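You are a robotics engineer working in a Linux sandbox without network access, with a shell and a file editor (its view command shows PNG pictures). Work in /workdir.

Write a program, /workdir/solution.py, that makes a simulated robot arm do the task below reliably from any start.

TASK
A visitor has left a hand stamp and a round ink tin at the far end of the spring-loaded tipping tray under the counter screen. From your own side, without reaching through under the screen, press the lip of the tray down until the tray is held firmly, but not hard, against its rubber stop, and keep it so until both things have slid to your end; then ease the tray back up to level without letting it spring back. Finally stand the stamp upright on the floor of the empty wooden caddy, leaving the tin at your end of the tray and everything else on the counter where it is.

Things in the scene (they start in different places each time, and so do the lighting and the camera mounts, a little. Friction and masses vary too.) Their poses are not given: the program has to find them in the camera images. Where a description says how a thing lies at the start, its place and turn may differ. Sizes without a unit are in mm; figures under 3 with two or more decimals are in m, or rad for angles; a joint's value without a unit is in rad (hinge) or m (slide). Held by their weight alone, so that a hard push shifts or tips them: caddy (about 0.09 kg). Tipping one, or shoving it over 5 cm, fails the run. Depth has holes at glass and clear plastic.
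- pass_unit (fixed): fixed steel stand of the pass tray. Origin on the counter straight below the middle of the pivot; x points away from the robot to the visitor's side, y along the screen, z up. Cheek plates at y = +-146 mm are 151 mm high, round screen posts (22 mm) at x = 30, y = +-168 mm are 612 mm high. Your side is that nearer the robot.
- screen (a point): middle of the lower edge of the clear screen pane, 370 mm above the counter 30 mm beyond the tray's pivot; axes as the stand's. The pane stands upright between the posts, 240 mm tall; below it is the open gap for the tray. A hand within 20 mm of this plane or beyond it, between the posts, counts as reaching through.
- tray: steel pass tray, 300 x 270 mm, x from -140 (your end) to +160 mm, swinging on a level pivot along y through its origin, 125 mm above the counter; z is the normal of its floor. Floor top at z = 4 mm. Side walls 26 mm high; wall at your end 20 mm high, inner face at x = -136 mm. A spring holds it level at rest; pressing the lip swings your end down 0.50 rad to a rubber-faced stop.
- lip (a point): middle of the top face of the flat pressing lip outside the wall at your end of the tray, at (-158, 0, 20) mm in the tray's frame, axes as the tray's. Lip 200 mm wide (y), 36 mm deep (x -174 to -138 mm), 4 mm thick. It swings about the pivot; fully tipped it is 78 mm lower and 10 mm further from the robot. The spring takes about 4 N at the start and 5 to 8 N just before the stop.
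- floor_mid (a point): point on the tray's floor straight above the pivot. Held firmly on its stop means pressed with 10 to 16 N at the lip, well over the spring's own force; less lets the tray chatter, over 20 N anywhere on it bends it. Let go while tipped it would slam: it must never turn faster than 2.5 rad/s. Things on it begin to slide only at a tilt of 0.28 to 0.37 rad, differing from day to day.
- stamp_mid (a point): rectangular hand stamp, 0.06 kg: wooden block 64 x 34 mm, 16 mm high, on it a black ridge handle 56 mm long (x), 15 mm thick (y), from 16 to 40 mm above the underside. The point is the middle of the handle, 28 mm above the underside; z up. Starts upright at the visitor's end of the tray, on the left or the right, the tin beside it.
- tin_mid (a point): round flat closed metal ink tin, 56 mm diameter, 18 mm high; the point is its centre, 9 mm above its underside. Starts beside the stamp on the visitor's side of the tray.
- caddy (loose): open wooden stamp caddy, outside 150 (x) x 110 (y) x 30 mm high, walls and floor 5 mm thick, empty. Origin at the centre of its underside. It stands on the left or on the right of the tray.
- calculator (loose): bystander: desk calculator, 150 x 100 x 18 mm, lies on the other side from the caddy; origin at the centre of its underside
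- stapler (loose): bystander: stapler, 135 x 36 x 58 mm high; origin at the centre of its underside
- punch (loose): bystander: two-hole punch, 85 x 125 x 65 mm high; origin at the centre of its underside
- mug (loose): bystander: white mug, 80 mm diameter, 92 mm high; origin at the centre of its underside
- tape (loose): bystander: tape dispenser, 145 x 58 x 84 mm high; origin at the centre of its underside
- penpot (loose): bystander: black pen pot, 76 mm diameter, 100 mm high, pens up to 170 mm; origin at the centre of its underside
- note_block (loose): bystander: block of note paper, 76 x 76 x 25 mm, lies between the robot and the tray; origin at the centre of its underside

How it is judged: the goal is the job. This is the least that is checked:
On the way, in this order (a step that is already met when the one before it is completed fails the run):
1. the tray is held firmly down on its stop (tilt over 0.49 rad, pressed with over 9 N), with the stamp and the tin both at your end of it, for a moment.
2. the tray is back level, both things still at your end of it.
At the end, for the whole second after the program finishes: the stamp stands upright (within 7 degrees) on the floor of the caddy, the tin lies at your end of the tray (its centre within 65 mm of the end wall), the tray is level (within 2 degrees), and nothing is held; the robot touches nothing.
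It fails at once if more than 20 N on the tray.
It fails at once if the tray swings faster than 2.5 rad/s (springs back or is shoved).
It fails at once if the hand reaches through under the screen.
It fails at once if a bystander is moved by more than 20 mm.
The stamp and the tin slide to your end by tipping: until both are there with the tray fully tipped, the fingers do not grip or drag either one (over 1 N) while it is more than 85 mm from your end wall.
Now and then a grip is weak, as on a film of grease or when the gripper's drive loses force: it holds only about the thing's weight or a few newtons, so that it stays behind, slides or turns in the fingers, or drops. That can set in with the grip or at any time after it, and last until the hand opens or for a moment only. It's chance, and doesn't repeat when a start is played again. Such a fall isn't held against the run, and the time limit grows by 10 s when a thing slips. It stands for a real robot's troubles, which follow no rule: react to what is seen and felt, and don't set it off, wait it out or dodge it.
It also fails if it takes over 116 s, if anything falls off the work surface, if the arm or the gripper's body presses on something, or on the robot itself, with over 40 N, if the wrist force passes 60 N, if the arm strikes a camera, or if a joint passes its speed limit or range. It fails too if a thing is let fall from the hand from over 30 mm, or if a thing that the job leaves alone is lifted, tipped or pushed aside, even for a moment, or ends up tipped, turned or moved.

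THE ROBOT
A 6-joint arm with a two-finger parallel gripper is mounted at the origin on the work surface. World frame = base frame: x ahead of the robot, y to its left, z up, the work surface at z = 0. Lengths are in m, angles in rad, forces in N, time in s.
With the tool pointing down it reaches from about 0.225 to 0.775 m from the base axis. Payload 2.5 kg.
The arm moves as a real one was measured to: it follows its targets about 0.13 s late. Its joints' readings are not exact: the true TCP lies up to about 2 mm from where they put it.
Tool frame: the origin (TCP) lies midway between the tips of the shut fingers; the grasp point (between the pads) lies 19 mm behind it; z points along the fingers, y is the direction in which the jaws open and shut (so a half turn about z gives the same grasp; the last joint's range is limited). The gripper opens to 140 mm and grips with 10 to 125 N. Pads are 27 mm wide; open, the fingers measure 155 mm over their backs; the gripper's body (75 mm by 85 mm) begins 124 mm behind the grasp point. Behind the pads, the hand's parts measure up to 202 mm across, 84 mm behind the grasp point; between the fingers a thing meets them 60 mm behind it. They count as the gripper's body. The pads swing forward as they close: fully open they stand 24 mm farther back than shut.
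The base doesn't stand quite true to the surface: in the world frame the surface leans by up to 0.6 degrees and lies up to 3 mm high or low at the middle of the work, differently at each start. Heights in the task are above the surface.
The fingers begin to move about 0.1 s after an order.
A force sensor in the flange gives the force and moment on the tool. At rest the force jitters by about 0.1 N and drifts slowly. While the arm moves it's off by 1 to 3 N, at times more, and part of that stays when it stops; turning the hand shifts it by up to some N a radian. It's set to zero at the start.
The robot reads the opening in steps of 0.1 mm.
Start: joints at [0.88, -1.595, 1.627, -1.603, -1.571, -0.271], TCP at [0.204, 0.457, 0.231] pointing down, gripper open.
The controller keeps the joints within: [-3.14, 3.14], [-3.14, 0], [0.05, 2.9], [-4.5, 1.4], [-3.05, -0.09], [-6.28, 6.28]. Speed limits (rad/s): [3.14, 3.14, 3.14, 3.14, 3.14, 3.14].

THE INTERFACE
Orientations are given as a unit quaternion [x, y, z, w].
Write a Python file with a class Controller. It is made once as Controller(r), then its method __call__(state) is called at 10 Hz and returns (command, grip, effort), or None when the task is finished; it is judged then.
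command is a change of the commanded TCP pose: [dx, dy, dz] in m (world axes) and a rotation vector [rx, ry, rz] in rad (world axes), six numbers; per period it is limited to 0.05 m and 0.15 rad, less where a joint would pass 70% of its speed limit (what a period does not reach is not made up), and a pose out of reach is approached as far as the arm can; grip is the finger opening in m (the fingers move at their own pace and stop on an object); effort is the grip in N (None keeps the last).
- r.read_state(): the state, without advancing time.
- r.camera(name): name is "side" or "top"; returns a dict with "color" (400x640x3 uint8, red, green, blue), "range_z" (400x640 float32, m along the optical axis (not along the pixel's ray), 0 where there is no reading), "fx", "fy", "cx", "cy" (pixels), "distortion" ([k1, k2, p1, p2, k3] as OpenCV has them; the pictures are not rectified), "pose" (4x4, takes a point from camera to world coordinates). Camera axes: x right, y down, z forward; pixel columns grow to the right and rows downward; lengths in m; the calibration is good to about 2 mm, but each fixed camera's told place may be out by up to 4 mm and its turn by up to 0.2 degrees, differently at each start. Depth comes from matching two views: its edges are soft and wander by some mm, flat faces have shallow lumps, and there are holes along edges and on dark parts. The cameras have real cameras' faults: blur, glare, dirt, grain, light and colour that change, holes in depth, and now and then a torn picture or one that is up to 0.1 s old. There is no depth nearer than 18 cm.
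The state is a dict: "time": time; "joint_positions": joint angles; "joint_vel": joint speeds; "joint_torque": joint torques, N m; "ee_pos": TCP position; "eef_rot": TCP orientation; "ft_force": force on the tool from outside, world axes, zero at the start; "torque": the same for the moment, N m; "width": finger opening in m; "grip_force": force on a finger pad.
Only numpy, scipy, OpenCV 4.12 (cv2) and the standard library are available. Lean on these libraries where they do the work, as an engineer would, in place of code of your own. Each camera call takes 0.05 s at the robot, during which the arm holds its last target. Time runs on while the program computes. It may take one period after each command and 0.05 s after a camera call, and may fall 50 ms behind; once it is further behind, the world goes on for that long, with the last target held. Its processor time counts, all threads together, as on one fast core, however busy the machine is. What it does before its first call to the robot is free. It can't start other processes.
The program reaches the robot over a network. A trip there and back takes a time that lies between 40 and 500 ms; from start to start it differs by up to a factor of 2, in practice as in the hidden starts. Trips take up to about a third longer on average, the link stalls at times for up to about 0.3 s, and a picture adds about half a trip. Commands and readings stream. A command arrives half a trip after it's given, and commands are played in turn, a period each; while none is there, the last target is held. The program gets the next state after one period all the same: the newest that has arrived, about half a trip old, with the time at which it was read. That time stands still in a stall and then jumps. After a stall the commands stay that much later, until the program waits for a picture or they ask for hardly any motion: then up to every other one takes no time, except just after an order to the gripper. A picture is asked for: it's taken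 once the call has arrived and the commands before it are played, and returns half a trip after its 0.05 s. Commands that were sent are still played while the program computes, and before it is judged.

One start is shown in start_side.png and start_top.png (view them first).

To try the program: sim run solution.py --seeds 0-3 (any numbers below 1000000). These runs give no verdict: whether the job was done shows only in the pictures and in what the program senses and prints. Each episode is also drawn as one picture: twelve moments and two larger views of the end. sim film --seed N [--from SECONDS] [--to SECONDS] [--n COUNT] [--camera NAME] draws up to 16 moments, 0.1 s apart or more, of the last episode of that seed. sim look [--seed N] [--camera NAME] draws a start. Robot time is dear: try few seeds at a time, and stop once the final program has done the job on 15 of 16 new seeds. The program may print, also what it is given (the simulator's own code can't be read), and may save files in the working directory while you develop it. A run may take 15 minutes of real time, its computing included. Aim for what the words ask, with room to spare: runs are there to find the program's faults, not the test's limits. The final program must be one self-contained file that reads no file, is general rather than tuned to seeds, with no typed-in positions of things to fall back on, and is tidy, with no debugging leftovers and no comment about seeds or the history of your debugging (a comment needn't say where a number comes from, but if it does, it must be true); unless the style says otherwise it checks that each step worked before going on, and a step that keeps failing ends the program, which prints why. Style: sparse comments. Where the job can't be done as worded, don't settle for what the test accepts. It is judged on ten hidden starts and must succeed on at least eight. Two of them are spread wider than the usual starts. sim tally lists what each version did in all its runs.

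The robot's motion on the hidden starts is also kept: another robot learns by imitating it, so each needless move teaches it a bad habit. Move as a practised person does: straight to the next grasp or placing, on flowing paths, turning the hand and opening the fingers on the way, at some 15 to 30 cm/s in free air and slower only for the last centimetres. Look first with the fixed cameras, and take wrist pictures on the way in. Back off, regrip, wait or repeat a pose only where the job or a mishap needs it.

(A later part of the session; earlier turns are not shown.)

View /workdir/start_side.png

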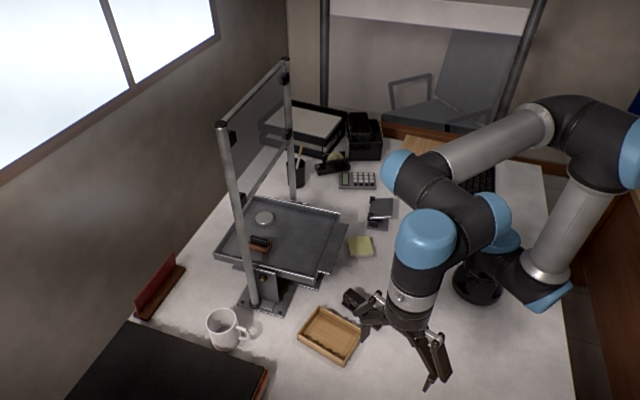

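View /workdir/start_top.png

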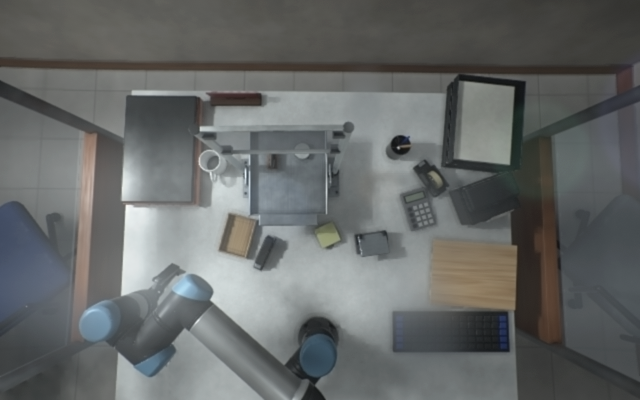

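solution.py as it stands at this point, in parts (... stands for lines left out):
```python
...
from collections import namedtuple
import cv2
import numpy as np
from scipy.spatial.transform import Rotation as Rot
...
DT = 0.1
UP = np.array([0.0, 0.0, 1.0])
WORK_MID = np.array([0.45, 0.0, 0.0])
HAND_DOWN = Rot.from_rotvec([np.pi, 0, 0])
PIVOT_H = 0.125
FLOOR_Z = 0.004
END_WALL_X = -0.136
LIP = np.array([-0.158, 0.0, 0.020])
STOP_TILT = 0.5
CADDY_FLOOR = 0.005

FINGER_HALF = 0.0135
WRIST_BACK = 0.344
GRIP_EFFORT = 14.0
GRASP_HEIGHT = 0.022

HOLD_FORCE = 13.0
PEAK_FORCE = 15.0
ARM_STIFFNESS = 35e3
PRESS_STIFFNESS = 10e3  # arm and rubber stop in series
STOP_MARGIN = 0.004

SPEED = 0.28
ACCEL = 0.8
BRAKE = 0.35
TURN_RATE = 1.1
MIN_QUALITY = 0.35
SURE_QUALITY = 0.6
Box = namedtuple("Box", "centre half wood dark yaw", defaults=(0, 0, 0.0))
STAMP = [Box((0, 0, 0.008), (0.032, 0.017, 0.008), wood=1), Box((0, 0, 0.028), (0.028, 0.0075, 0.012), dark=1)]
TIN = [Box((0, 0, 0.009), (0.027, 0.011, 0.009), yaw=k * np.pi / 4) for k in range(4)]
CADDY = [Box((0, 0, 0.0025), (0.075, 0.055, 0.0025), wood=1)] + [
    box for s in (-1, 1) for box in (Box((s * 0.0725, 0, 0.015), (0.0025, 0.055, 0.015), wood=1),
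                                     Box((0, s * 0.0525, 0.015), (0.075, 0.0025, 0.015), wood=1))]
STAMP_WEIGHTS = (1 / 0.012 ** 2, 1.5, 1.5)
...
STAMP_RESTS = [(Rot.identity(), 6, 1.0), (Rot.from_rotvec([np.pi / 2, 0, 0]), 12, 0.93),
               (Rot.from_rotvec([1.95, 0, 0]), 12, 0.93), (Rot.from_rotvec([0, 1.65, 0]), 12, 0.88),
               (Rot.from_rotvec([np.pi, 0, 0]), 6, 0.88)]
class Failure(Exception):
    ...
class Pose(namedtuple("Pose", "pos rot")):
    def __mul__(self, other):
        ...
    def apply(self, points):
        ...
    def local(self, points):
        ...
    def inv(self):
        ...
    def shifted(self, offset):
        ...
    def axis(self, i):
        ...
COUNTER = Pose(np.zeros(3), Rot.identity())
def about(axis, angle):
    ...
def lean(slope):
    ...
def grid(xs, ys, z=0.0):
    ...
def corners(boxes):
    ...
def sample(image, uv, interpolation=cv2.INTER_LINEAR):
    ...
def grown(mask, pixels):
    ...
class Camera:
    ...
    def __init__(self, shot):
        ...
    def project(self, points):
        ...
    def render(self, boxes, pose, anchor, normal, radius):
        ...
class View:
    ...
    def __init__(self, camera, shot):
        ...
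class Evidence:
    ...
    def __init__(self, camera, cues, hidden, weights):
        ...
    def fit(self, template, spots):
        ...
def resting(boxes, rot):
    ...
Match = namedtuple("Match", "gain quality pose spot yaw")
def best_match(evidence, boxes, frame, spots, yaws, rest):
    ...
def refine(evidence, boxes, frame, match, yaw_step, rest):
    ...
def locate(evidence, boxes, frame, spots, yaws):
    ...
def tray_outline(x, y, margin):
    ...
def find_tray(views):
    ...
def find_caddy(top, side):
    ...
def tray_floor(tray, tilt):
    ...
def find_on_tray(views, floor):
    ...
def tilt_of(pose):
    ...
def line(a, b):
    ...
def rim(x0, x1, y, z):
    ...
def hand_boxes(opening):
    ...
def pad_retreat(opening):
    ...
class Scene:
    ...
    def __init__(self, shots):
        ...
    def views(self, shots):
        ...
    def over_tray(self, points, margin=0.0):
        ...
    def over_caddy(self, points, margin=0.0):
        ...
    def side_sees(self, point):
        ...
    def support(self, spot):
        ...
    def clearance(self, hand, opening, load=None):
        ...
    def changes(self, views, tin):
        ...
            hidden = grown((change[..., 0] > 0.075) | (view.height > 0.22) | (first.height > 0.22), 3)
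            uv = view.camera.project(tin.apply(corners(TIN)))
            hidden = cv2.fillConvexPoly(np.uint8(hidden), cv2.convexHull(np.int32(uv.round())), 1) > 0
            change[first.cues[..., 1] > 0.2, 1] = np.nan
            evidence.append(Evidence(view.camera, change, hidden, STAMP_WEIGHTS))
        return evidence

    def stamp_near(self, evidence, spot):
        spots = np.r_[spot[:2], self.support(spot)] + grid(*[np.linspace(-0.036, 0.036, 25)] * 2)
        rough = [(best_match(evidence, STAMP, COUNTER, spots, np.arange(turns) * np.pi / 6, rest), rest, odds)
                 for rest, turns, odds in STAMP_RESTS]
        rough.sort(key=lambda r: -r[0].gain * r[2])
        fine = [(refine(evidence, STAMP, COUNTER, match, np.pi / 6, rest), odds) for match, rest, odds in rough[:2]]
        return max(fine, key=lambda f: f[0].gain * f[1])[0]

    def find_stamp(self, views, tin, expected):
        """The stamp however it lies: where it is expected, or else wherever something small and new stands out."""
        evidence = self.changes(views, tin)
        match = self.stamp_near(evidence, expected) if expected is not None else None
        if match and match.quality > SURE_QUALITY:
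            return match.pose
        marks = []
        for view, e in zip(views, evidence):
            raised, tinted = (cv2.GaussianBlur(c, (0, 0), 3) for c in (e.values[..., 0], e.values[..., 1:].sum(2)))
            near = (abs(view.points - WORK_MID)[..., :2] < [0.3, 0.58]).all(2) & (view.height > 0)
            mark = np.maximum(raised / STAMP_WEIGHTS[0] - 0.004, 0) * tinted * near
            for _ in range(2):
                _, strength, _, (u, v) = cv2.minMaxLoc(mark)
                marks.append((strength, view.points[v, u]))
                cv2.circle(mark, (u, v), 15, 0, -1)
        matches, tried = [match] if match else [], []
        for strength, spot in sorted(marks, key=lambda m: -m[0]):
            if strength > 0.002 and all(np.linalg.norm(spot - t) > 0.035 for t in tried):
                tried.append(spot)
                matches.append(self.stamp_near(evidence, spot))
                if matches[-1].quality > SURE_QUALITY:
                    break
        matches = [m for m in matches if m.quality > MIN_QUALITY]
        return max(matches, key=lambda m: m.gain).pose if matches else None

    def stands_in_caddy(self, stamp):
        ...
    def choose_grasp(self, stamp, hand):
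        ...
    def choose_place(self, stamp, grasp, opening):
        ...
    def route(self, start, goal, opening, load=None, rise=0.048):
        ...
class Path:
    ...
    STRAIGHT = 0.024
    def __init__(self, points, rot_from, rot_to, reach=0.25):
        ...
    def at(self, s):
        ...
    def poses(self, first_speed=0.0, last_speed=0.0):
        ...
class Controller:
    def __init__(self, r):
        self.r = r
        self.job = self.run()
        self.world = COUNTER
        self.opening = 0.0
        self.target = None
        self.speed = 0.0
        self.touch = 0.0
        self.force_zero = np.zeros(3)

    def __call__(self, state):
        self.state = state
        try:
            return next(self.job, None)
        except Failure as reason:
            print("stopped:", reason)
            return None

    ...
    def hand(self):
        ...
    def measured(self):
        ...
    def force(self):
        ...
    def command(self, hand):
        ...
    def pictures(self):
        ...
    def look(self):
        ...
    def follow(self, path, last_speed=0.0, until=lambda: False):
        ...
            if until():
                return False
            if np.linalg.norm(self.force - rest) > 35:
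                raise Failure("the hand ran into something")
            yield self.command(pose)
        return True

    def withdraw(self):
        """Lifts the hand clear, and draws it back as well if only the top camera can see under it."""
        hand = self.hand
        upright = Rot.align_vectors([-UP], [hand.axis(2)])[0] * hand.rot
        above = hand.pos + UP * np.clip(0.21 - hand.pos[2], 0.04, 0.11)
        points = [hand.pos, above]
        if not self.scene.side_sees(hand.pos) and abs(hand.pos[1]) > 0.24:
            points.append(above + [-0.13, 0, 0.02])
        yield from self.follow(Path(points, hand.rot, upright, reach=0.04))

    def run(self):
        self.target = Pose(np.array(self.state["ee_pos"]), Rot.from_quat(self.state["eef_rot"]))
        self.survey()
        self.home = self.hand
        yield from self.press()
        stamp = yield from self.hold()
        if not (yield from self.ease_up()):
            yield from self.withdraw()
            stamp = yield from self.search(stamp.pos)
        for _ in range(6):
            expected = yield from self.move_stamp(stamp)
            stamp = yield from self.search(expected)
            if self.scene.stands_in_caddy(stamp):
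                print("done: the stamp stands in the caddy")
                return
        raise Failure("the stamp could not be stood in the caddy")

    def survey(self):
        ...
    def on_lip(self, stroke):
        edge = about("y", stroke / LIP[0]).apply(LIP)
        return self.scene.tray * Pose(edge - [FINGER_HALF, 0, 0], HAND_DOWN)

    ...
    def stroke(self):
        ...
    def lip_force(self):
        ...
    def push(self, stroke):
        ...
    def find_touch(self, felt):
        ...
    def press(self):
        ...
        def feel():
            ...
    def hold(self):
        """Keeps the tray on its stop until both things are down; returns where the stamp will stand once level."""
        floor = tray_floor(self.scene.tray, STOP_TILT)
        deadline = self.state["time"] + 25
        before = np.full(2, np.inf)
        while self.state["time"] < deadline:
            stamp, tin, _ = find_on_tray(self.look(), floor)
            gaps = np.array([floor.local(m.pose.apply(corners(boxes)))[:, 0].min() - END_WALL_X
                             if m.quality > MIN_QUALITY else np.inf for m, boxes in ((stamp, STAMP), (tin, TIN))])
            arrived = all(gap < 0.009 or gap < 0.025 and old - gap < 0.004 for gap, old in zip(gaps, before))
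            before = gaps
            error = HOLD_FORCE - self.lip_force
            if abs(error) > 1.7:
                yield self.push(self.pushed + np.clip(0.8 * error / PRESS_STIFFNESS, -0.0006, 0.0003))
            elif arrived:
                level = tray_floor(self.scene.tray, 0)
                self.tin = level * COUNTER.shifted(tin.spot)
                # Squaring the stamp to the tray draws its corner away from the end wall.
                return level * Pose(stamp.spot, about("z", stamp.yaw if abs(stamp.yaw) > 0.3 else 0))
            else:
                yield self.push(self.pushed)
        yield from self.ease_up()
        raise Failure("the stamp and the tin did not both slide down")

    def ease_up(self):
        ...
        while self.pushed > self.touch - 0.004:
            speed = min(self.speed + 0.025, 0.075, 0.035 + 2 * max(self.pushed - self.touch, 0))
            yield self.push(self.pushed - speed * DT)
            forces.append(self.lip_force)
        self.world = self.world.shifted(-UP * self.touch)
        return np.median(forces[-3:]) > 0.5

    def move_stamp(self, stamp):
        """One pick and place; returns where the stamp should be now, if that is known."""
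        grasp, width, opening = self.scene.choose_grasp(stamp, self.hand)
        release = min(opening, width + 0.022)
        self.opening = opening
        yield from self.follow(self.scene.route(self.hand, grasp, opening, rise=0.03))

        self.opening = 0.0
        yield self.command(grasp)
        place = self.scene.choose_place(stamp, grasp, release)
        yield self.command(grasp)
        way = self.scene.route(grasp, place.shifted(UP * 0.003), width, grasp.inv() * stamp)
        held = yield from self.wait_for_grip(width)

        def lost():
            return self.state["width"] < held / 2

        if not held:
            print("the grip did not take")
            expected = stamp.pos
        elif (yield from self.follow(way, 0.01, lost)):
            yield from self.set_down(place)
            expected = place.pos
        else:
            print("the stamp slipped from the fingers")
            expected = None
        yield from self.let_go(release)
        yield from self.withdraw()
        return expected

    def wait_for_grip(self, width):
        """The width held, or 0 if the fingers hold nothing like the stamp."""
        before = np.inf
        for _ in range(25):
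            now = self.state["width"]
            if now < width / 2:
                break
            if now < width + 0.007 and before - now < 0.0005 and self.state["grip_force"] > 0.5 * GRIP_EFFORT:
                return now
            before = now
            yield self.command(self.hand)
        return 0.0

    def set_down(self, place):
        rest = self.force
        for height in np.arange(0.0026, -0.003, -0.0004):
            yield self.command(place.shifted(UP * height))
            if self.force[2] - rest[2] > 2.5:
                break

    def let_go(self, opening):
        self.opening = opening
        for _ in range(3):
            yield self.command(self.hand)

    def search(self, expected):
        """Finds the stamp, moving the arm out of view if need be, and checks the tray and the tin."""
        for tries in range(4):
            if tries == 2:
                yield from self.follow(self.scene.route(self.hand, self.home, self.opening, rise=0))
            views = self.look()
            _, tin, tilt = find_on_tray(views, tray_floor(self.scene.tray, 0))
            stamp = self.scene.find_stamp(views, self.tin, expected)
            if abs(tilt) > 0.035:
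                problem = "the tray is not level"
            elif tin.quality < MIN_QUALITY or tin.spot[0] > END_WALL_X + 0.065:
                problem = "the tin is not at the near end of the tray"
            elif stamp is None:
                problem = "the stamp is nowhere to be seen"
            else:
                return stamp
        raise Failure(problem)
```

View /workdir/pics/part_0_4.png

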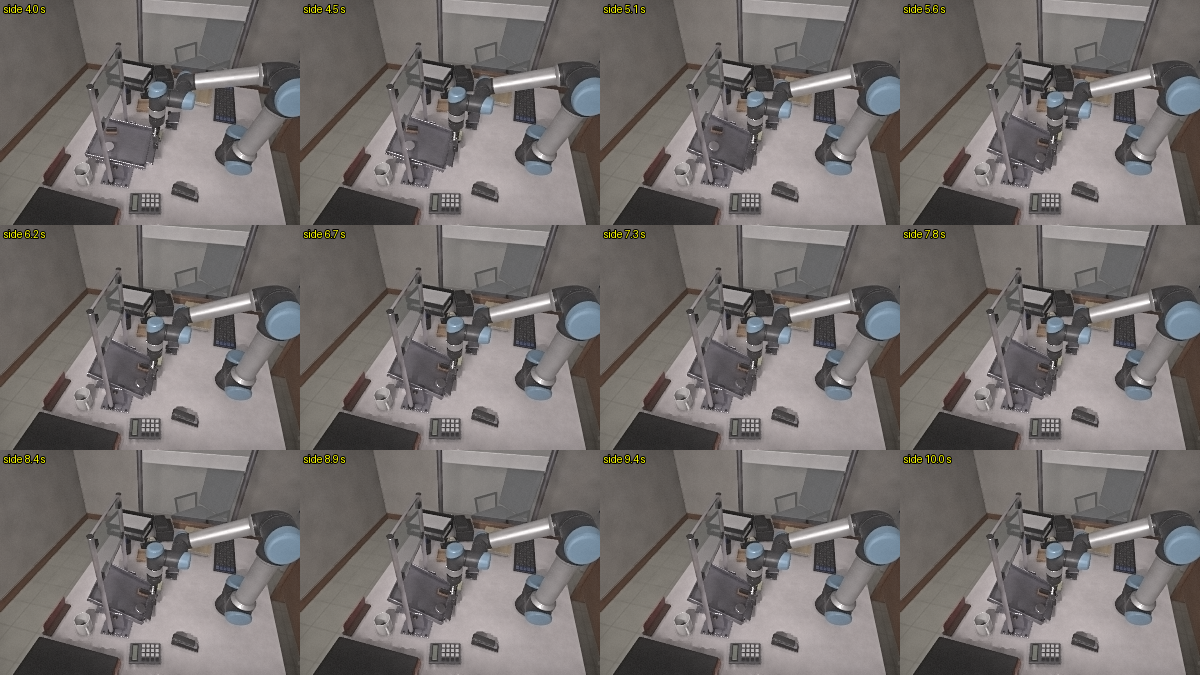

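```bash
cd /workdir; sim film --seed 0 --from 4.6 --to 12.1 --n 16 --camera side; ls pics
```

```text
picture: /workdir/pics/part_1_0.png
all_side.png
all_top.png
film_12_0.png
film_12_1.png
film_12_2.png
film_12_3.png
film_14_0.png
film_14_1.png
film_22_2.png
film_22_3.png
film_22_4.png
film_22_5.png
film_22_6.png
film_22_7.png
film_22_8.png
film_22_9.png
part_0_4.png
part_1_0.png
t.png
```

View /workdir/pics/part_1_0.png

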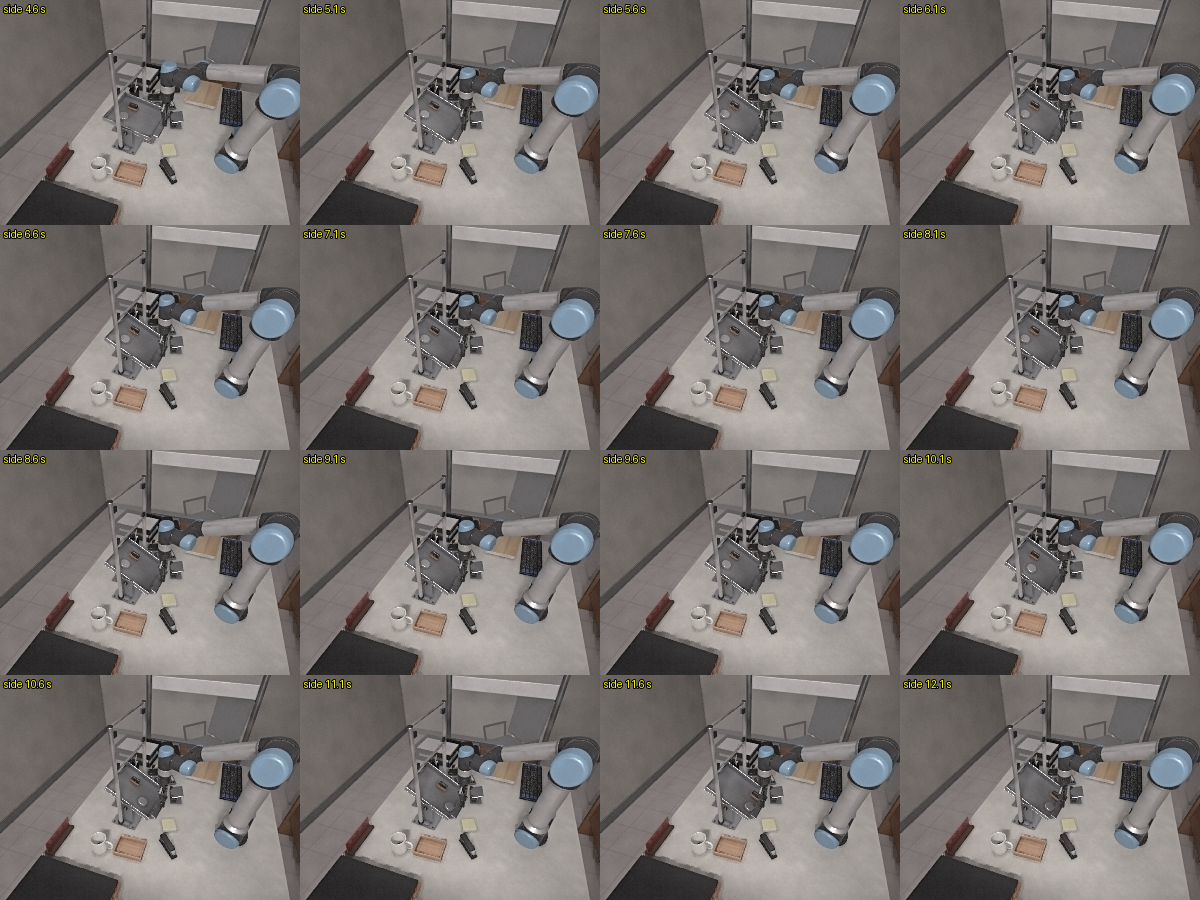

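```bash
cd /workdir; python3 - <<'E'
s=open('solution.py').read()
def rep(a,b):
    global s
    assert a in s,a
    s=s.replace(a,b)
rep("FINGER_HALF = 0.0135","FINGER_EDGE = 0.009  # how far ahead of the TCP the fingertip bears on the tipped lip")
rep("FINGER_HALF","FINGER_EDGE")
rep("STOP_MARGIN = 0.004","STOP_MARGIN = 0.0027")
rep('self.state["time"] + 25','self.state["time"] + 60')
rep("gap < 0.025 and","gap < 0.03 and")
rep('''            elif arrived:
''','''            elif arrived:
                yield from self.pause(0.3)
''')
rep('''            else:
                yield self.push(self.pushed)
''','''            else:
                yield from self.pause(0.1)
''')
a=s.index('    def move_stamp'); b=s.index('    def wait_for_grip')
s=s[:a]+'''    def move_stamp(self, stamp):
        """One pick and place; returns where the stamp was stood upright, or None if it was not."""
        grasp, width, opening = self.scene.choose_grasp(stamp, self.hand)
        release = min(opening, width + 0.022)
        self.opening = opening
        yield from self.follow(self.scene.route(self.hand, grasp, opening, rise=0.03))

        self.opening = 0.0
        yield self.command(grasp)
        load = grasp.inv() * stamp
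        place = self.scene.choose_place(stamp, grasp, release)
        yield self.command(grasp)
        way = self.scene.route(grasp, place.shifted(UP * 0.0015), width, load)
        held = yield from self.wait_for_grip(width)
        self.narrowest = held

        def lost():
            return self.narrowest <= max(held / 2, held - 0.02)

        yield from self.follow(way, 0.008, lost)
        if not lost():
            for height in (0.0008, 0.0003, 0.0):
                yield self.command(place.shifted(UP * height))
            yield from self.pause(0.1)
        self.opening = release
        yield from self.pause(0.2)
        yield from self.withdraw(lost)
        if lost():
            print("the stamp slipped from the fingers" if held else "the grip did not take")
        return None if lost() or tilt_of(place * load) > 0.1 else place.pos

'''+s[b:]
a=s.index('    def set_down'); b=s.index('    def search')
s=s[:a]+s[b:]
rep('''    def withdraw(self):
        """Lifts the hand clear, and draws it back as well if only the top camera can see under it."""''','''    def pause(self, seconds):
        for _ in range(round(seconds / DT)):
            yield self.command(self.hand)

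    def withdraw(self, for_top_view=lambda: False):
        """Lifts the hand clear, and draws it back as well if the top camera has to see under it."""''')
rep('''        if not self.scene.side_sees(hand.pos) and abs(hand.pos[1]) > 0.24:
            points.append(above + [-0.13, 0, 0.02])
''','''        if for_top_view or not self.scene.side_sees(hand.pos):
            back = np.r_[max(above[0] - 0.15, 0.2), above[1], max(above[2], 0.21)]
            back[:2] *= max(1, 0.32 / np.linalg.norm(back[:2]))
            points = [hand.pos, np.r_[hand.pos[:2], back[2]], back]
''')
rep("for_top_view=lambda: False","for_top_view")
rep("self.withdraw(lost)","self.withdraw(lost())")
rep("self.withdraw()\n            stamp = yield from self.search(stamp.pos)","self.withdraw(False)\n            stamp = yield from self.search(stamp.pos)")
rep('''        self.state = state
        try:''','''        self.state = state
        self.narrowest = min(self.narrowest, state["width"])
        try:''')
rep("        self.touch = 0.0\n","        self.touch = 0.0\n        self.narrowest = 0.0\n")
rep("def stamp_near(self, evidence, spot):","def stamp_near(self, evidence, spot, doubt=1.0):")
rep('''        rough = [(best_match(evidence, STAMP, COUNTER, spots, np.arange(turns) * np.pi / 6, rest), rest, odds)
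                 for rest, turns, odds in STAMP_RESTS]
''','''        rough = [(best_match(evidence, STAMP, COUNTER, spots, np.arange(turns) * np.pi / 6, rest), rest, odds ** doubt)
                 for rest, turns, odds in STAMP_RESTS]
''')
rep("self.stamp_near(evidence, expected)","self.stamp_near(evidence, expected, doubt=3.0)")
open('solution.py','w').write(s)
h=open('harness.txt').read()
a=h.index("            sd=[l"); b=h.index("            ca=[l")
h=h[:a]+'''            fz=[l['st']['ft_force'][2] for l in L if l['ph'].startswith('move_stamp')]
            if fz: print('place force %.1f'%(max(fz)-np.median(fz)),end=' ')
'''+h[b:]
h=h.replace("l['ph'] in('press','hold')","l['ph'].split('/')[0] in('press','hold') and l['stroke']>.02").replace("h=up[1]","h=up[0]")
h=h.replace("    def inject(s,c): return c\n","""    def inject(s,c): return c
    def search(s,e):
        p=yield from super().search(e); print('  found t=%.1f'%s.state['time'],(p.pos*1e3).round(),'tilt %.2f'%tilt_of(p),'z',p.axis(2).round(1)); return p
""")
open('harness.txt','w').write(h)
E
cat > drop.txt <<'E'

_H=Controller
class Controller(_H):
    fr=list(FRACS); n=0; open_for=0; way=None
    def follow(s,path,last_speed=0.0,until=lambda:False):
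        s.way=path if last_speed==0.008 else None; s.n=0
        s.at=int(s.fr.pop(0)*len(path.poses())) if s.way and s.fr else None
        r=yield from super().follow(path,last_speed,until); s.way=None; return r
    def inject(s,c):
        if s.way is not None:
            s.n+=1
            if s.n==s.at: s.open_for=3; s.w=s.state['width']+.003; print('  inject at',(s.hand.pos*1e3).round(),'t=%.1f'%s.state['time'])
        if s.open_for: s.open_for-=1; return c[0],s.w,c[2]
        return c
E
cat > mk.sh <<'E'
cat solution.py harness.txt > dev.py
mkd(){ (cat dev.py; echo "FRACS=$2"; cat drop.txt) > $1; }
mkd dropA.py "[0.05,0.45]"
mkd dropB.py "[0.25,0.6]"
mkd dropC.py "[0.36]"
E
sh mk.sh; mkdir -p old; mv data/run* old/; sim run dropA.py --seeds 10-11; sim run dropB.py --seeds 12-13;  sim run dropC.py --seeds 14-15
```

```text
seed 10: ran (39.13 s, 2.92 s of it while the program computed)
  peaks (forces smoothed over 0.04 s; joint_speed as a share of its limit): {'wrist_N': 13.33, 'joint_speed': 0.33}
  printed:
      inject at [525. -89. 155.] t=16.4
    the stamp slipped from the fingers
      found t=20.1 [526. -86. 129.] tilt 0.00 z [0. 0. 1.]
      inject at [ 513. -249.  195.] t=24.3
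    the stamp slipped from the fingers
    stopped: the stamp is nowhere to be seen
    data/run_1799226633187717440.pkl follow@0.0 press@3.8 pause@11.4 ease_up@12.9 follow@14.3 move_stamp@15.6 wait_for_grip@15.8 follow@16.4 pause@17.3 follow@17.5 follow@19.0 move_stamp@22.6 wait_for_grip@22.7 follow@23.3 pause@25.1 follow@25.3 follow@27.1 end@34.5
    tray [ 0.624 -0.033] caddy [ 0.505 -0.341] touch -2.9 stop-expected 1.2 peak 12.9 hold 11.8 release 2.9 looks 7
    place force 3.0 
seed 11: ran (35.71 s, 4.21 s of it while the program computed)
  peaks (forces smoothed over 0.04 s; joint_speed as a share of its limit): {'wrist_N': 15.63, 'joint_speed': 0.34}
  printed:
      inject at [517. -14. 155.] t=13.9
    the stamp slipped from the fingers
      found t=17.0 [520. -13. 129.] tilt 0.00 z [ 0. -0.  1.]
      inject at [ 509. -277.  199.] t=21.3
    the stamp slipped from the fingers
    stopped: the stamp is nowhere to be seen
    data/run_1799226629206788212.pkl follow@0.0 press@3.6 pause@9.3 ease_up@10.5 follow@11.9 move_stamp@13.1 wait_for_grip@13.4 follow@13.9 pause@14.6 follow@14.8 follow@16.2 move_stamp@19.3 wait_for_grip@19.5 follow@20.0 pause@22.1 follow@22.3 follow@23.7 end@31.3
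    tray [ 0.612 -0.09 ] caddy [ 0.502 -0.582] touch 2.0 stop-expected 1.5 peak 14.3 hold 13.2 release 2.2 looks 7
    place force 2.6 
seed 10 drawn, picture: /workdir/pics/film_24_10.png
seed 11 drawn, picture: /workdir/pics/film_24_11.png
2 run
seed 12: ran (59.53 s, 3.73 s of it while the program computed)
  peaks (forces smoothed over 0.04 s; joint_speed as a share of its limit): {'wrist_N': 14.7, 'joint_speed': 0.29}
  printed:
      inject at [459.  70. 194.] t=15.2
    the stamp slipped from the fingers
      found t=18.9 [473.  64. 129.] tilt 0.00 z [0. 0. 1.]
    the grip did not take
      found t=27.0 [473.  63. 129.] tilt 0.00 z [0. 0. 1.]
    the grip did not take
      found t=34.7 [473.  62. 129.] tilt 0.00 z [0. 0. 1.]
    the grip did not take
      found t=42.3 [474.  61. 129.] tilt 0.00 z [0. 0. 1.]
    the grip did not take
      found t=49.9 [475.  60. 129.] tilt 0.00 z [0. 0. 1.]
    the grip did not take
      found t=57.5 [475.  60. 129.] tilt 0.00 z [0. 0. 1.]
    stopped: the stamp could not be stood in the caddy
    data/run_1799226686654291892.pkl follow@0.0 press@3.4 pause@9.6 ease_up@11.2 follow@12.6 move_stamp@13.9 wait_for_grip@14.1 follow@14.7 pause@16.1 follow@16.3 follow@17.7 move_stamp@21.6 wait_for_grip@21.9 pause@24.3 follow@24.6 follow@25.9 move_stamp@29.1 wait_for_grip@29.4 pause@31.9 follow@32.1 follow@33.5 move_stamp@36.9 wait_for_grip@37.1 pause@39.6 follow@39.8 follow@41.2 move_stamp@44.4 wait_for_grip@44.6 pause@47.1 follow@47.3 follow@48.7 move_stamp@52.1 wait_for_grip@52.3 pause@54.8 follow@55.0 end@56.4
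    tray [0.577 0.059] caddy [0.368 0.31 ] touch -1.5 stop-expected 0.1 peak 13.1 hold 13.0 release 3.4 looks 8
    place force 2.5 
seed 13: stopped at 25.52 s: the force at the wrist passed 60 N (25.52 s, 0.92 s of it while the program computed)
  peaks (forces smoothed over 0.04 s; joint_speed as a share of its limit): {'wrist_N': 60.13, 'joint_speed': 0.29}
  printed:
      inject at [511.  -7. 193.] t=15.8
    the stamp slipped from the fingers
      found t=19.1 [516. -16. 129.] tilt 0.00 z [0. 0. 1.]
      inject at [501. 262. 168.] t=24.0
seed 12 drawn, picture: /workdir/pics/film_26_12.png
seed 13 drawn, picture: /workdir/pics/film_26_13.png
2 run
seed 14: ran (27.02 s, 1.53 s of it while the program computed)
  peaks (forces smoothed over 0.04 s; joint_speed as a share of its limit): {'wrist_N': 14.23, 'joint_speed': 0.35}
  printed:
      inject at [463. 174. 199.] t=14.3
    the stamp slipped from the fingers
      found t=17.8 [284. 180.   0.] tilt 0.00 z [0. 0. 1.]
      found t=25.1 [387. 301.   5.] tilt 0.00 z [0. 0. 1.]
    done: the stamp stands in the caddy
    data/run_1799226711442803972.pkl follow@0.0 press@3.2 pause@8.9 ease_up@10.2 follow@11.6 move_stamp@12.9 wait_for_grip@13.1 follow@13.6 pause@15.1 follow@15.3 follow@16.9 move_stamp@20.3 wait_for_grip@20.6 follow@21.1 move_stamp@22.6 pause@23.0 follow@23.3 end@24.3
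    tray [0.618 0.032] caddy [0.388 0.299] touch -0.4 stop-expected 1.2 peak 13.1 hold 12.8 release 2.4 looks 4
    place force 7.5 
seed 15: ran (30.07 s, 1.47 s of it while the program computed)
  peaks (forces smoothed over 0.04 s; joint_speed as a share of its limit): {'wrist_N': 15.5, 'joint_speed': 0.45}
  printed:
      inject at [470. -85. 198.] t=16.3
    the stamp slipped from the fingers
      found t=19.9 [ 436. -131.    0.] tilt 0.00 z [0. 0. 1.]
      found t=28.1 [ 411. -311.    5.] tilt 0.00 z [0. 0. 1.]
    done: the stamp stands in the caddy
    data/run_1799226713544961446.pkl follow@0.0 press@3.4 pause@10.3 ease_up@11.9 follow@13.4 move_stamp@14.7 wait_for_grip@14.8 follow@15.4 pause@17.1 follow@17.4 follow@18.7 move_stamp@22.8 wait_for_grip@23.0 follow@23.6 move_stamp@25.4 pause@25.7 follow@25.9 end@27.0
    tray [0.606 0.084] caddy [ 0.412 -0.312] touch 3.1 stop-expected 1.5 peak 14.0 hold 13.4 release 3.2 looks 4
    place force 2.7 
seed 14 drawn, picture: /workdir/pics/film_28_14.png
seed 15 drawn, picture: /workdir/pics/film_28_15.png
2 run
```

View /workdir/pics/film_24_11.png

View /workdir/pics/film_24_10.png

View /workdir/pics/film_26_12.png

View /workdir/pics/film_26_13.png

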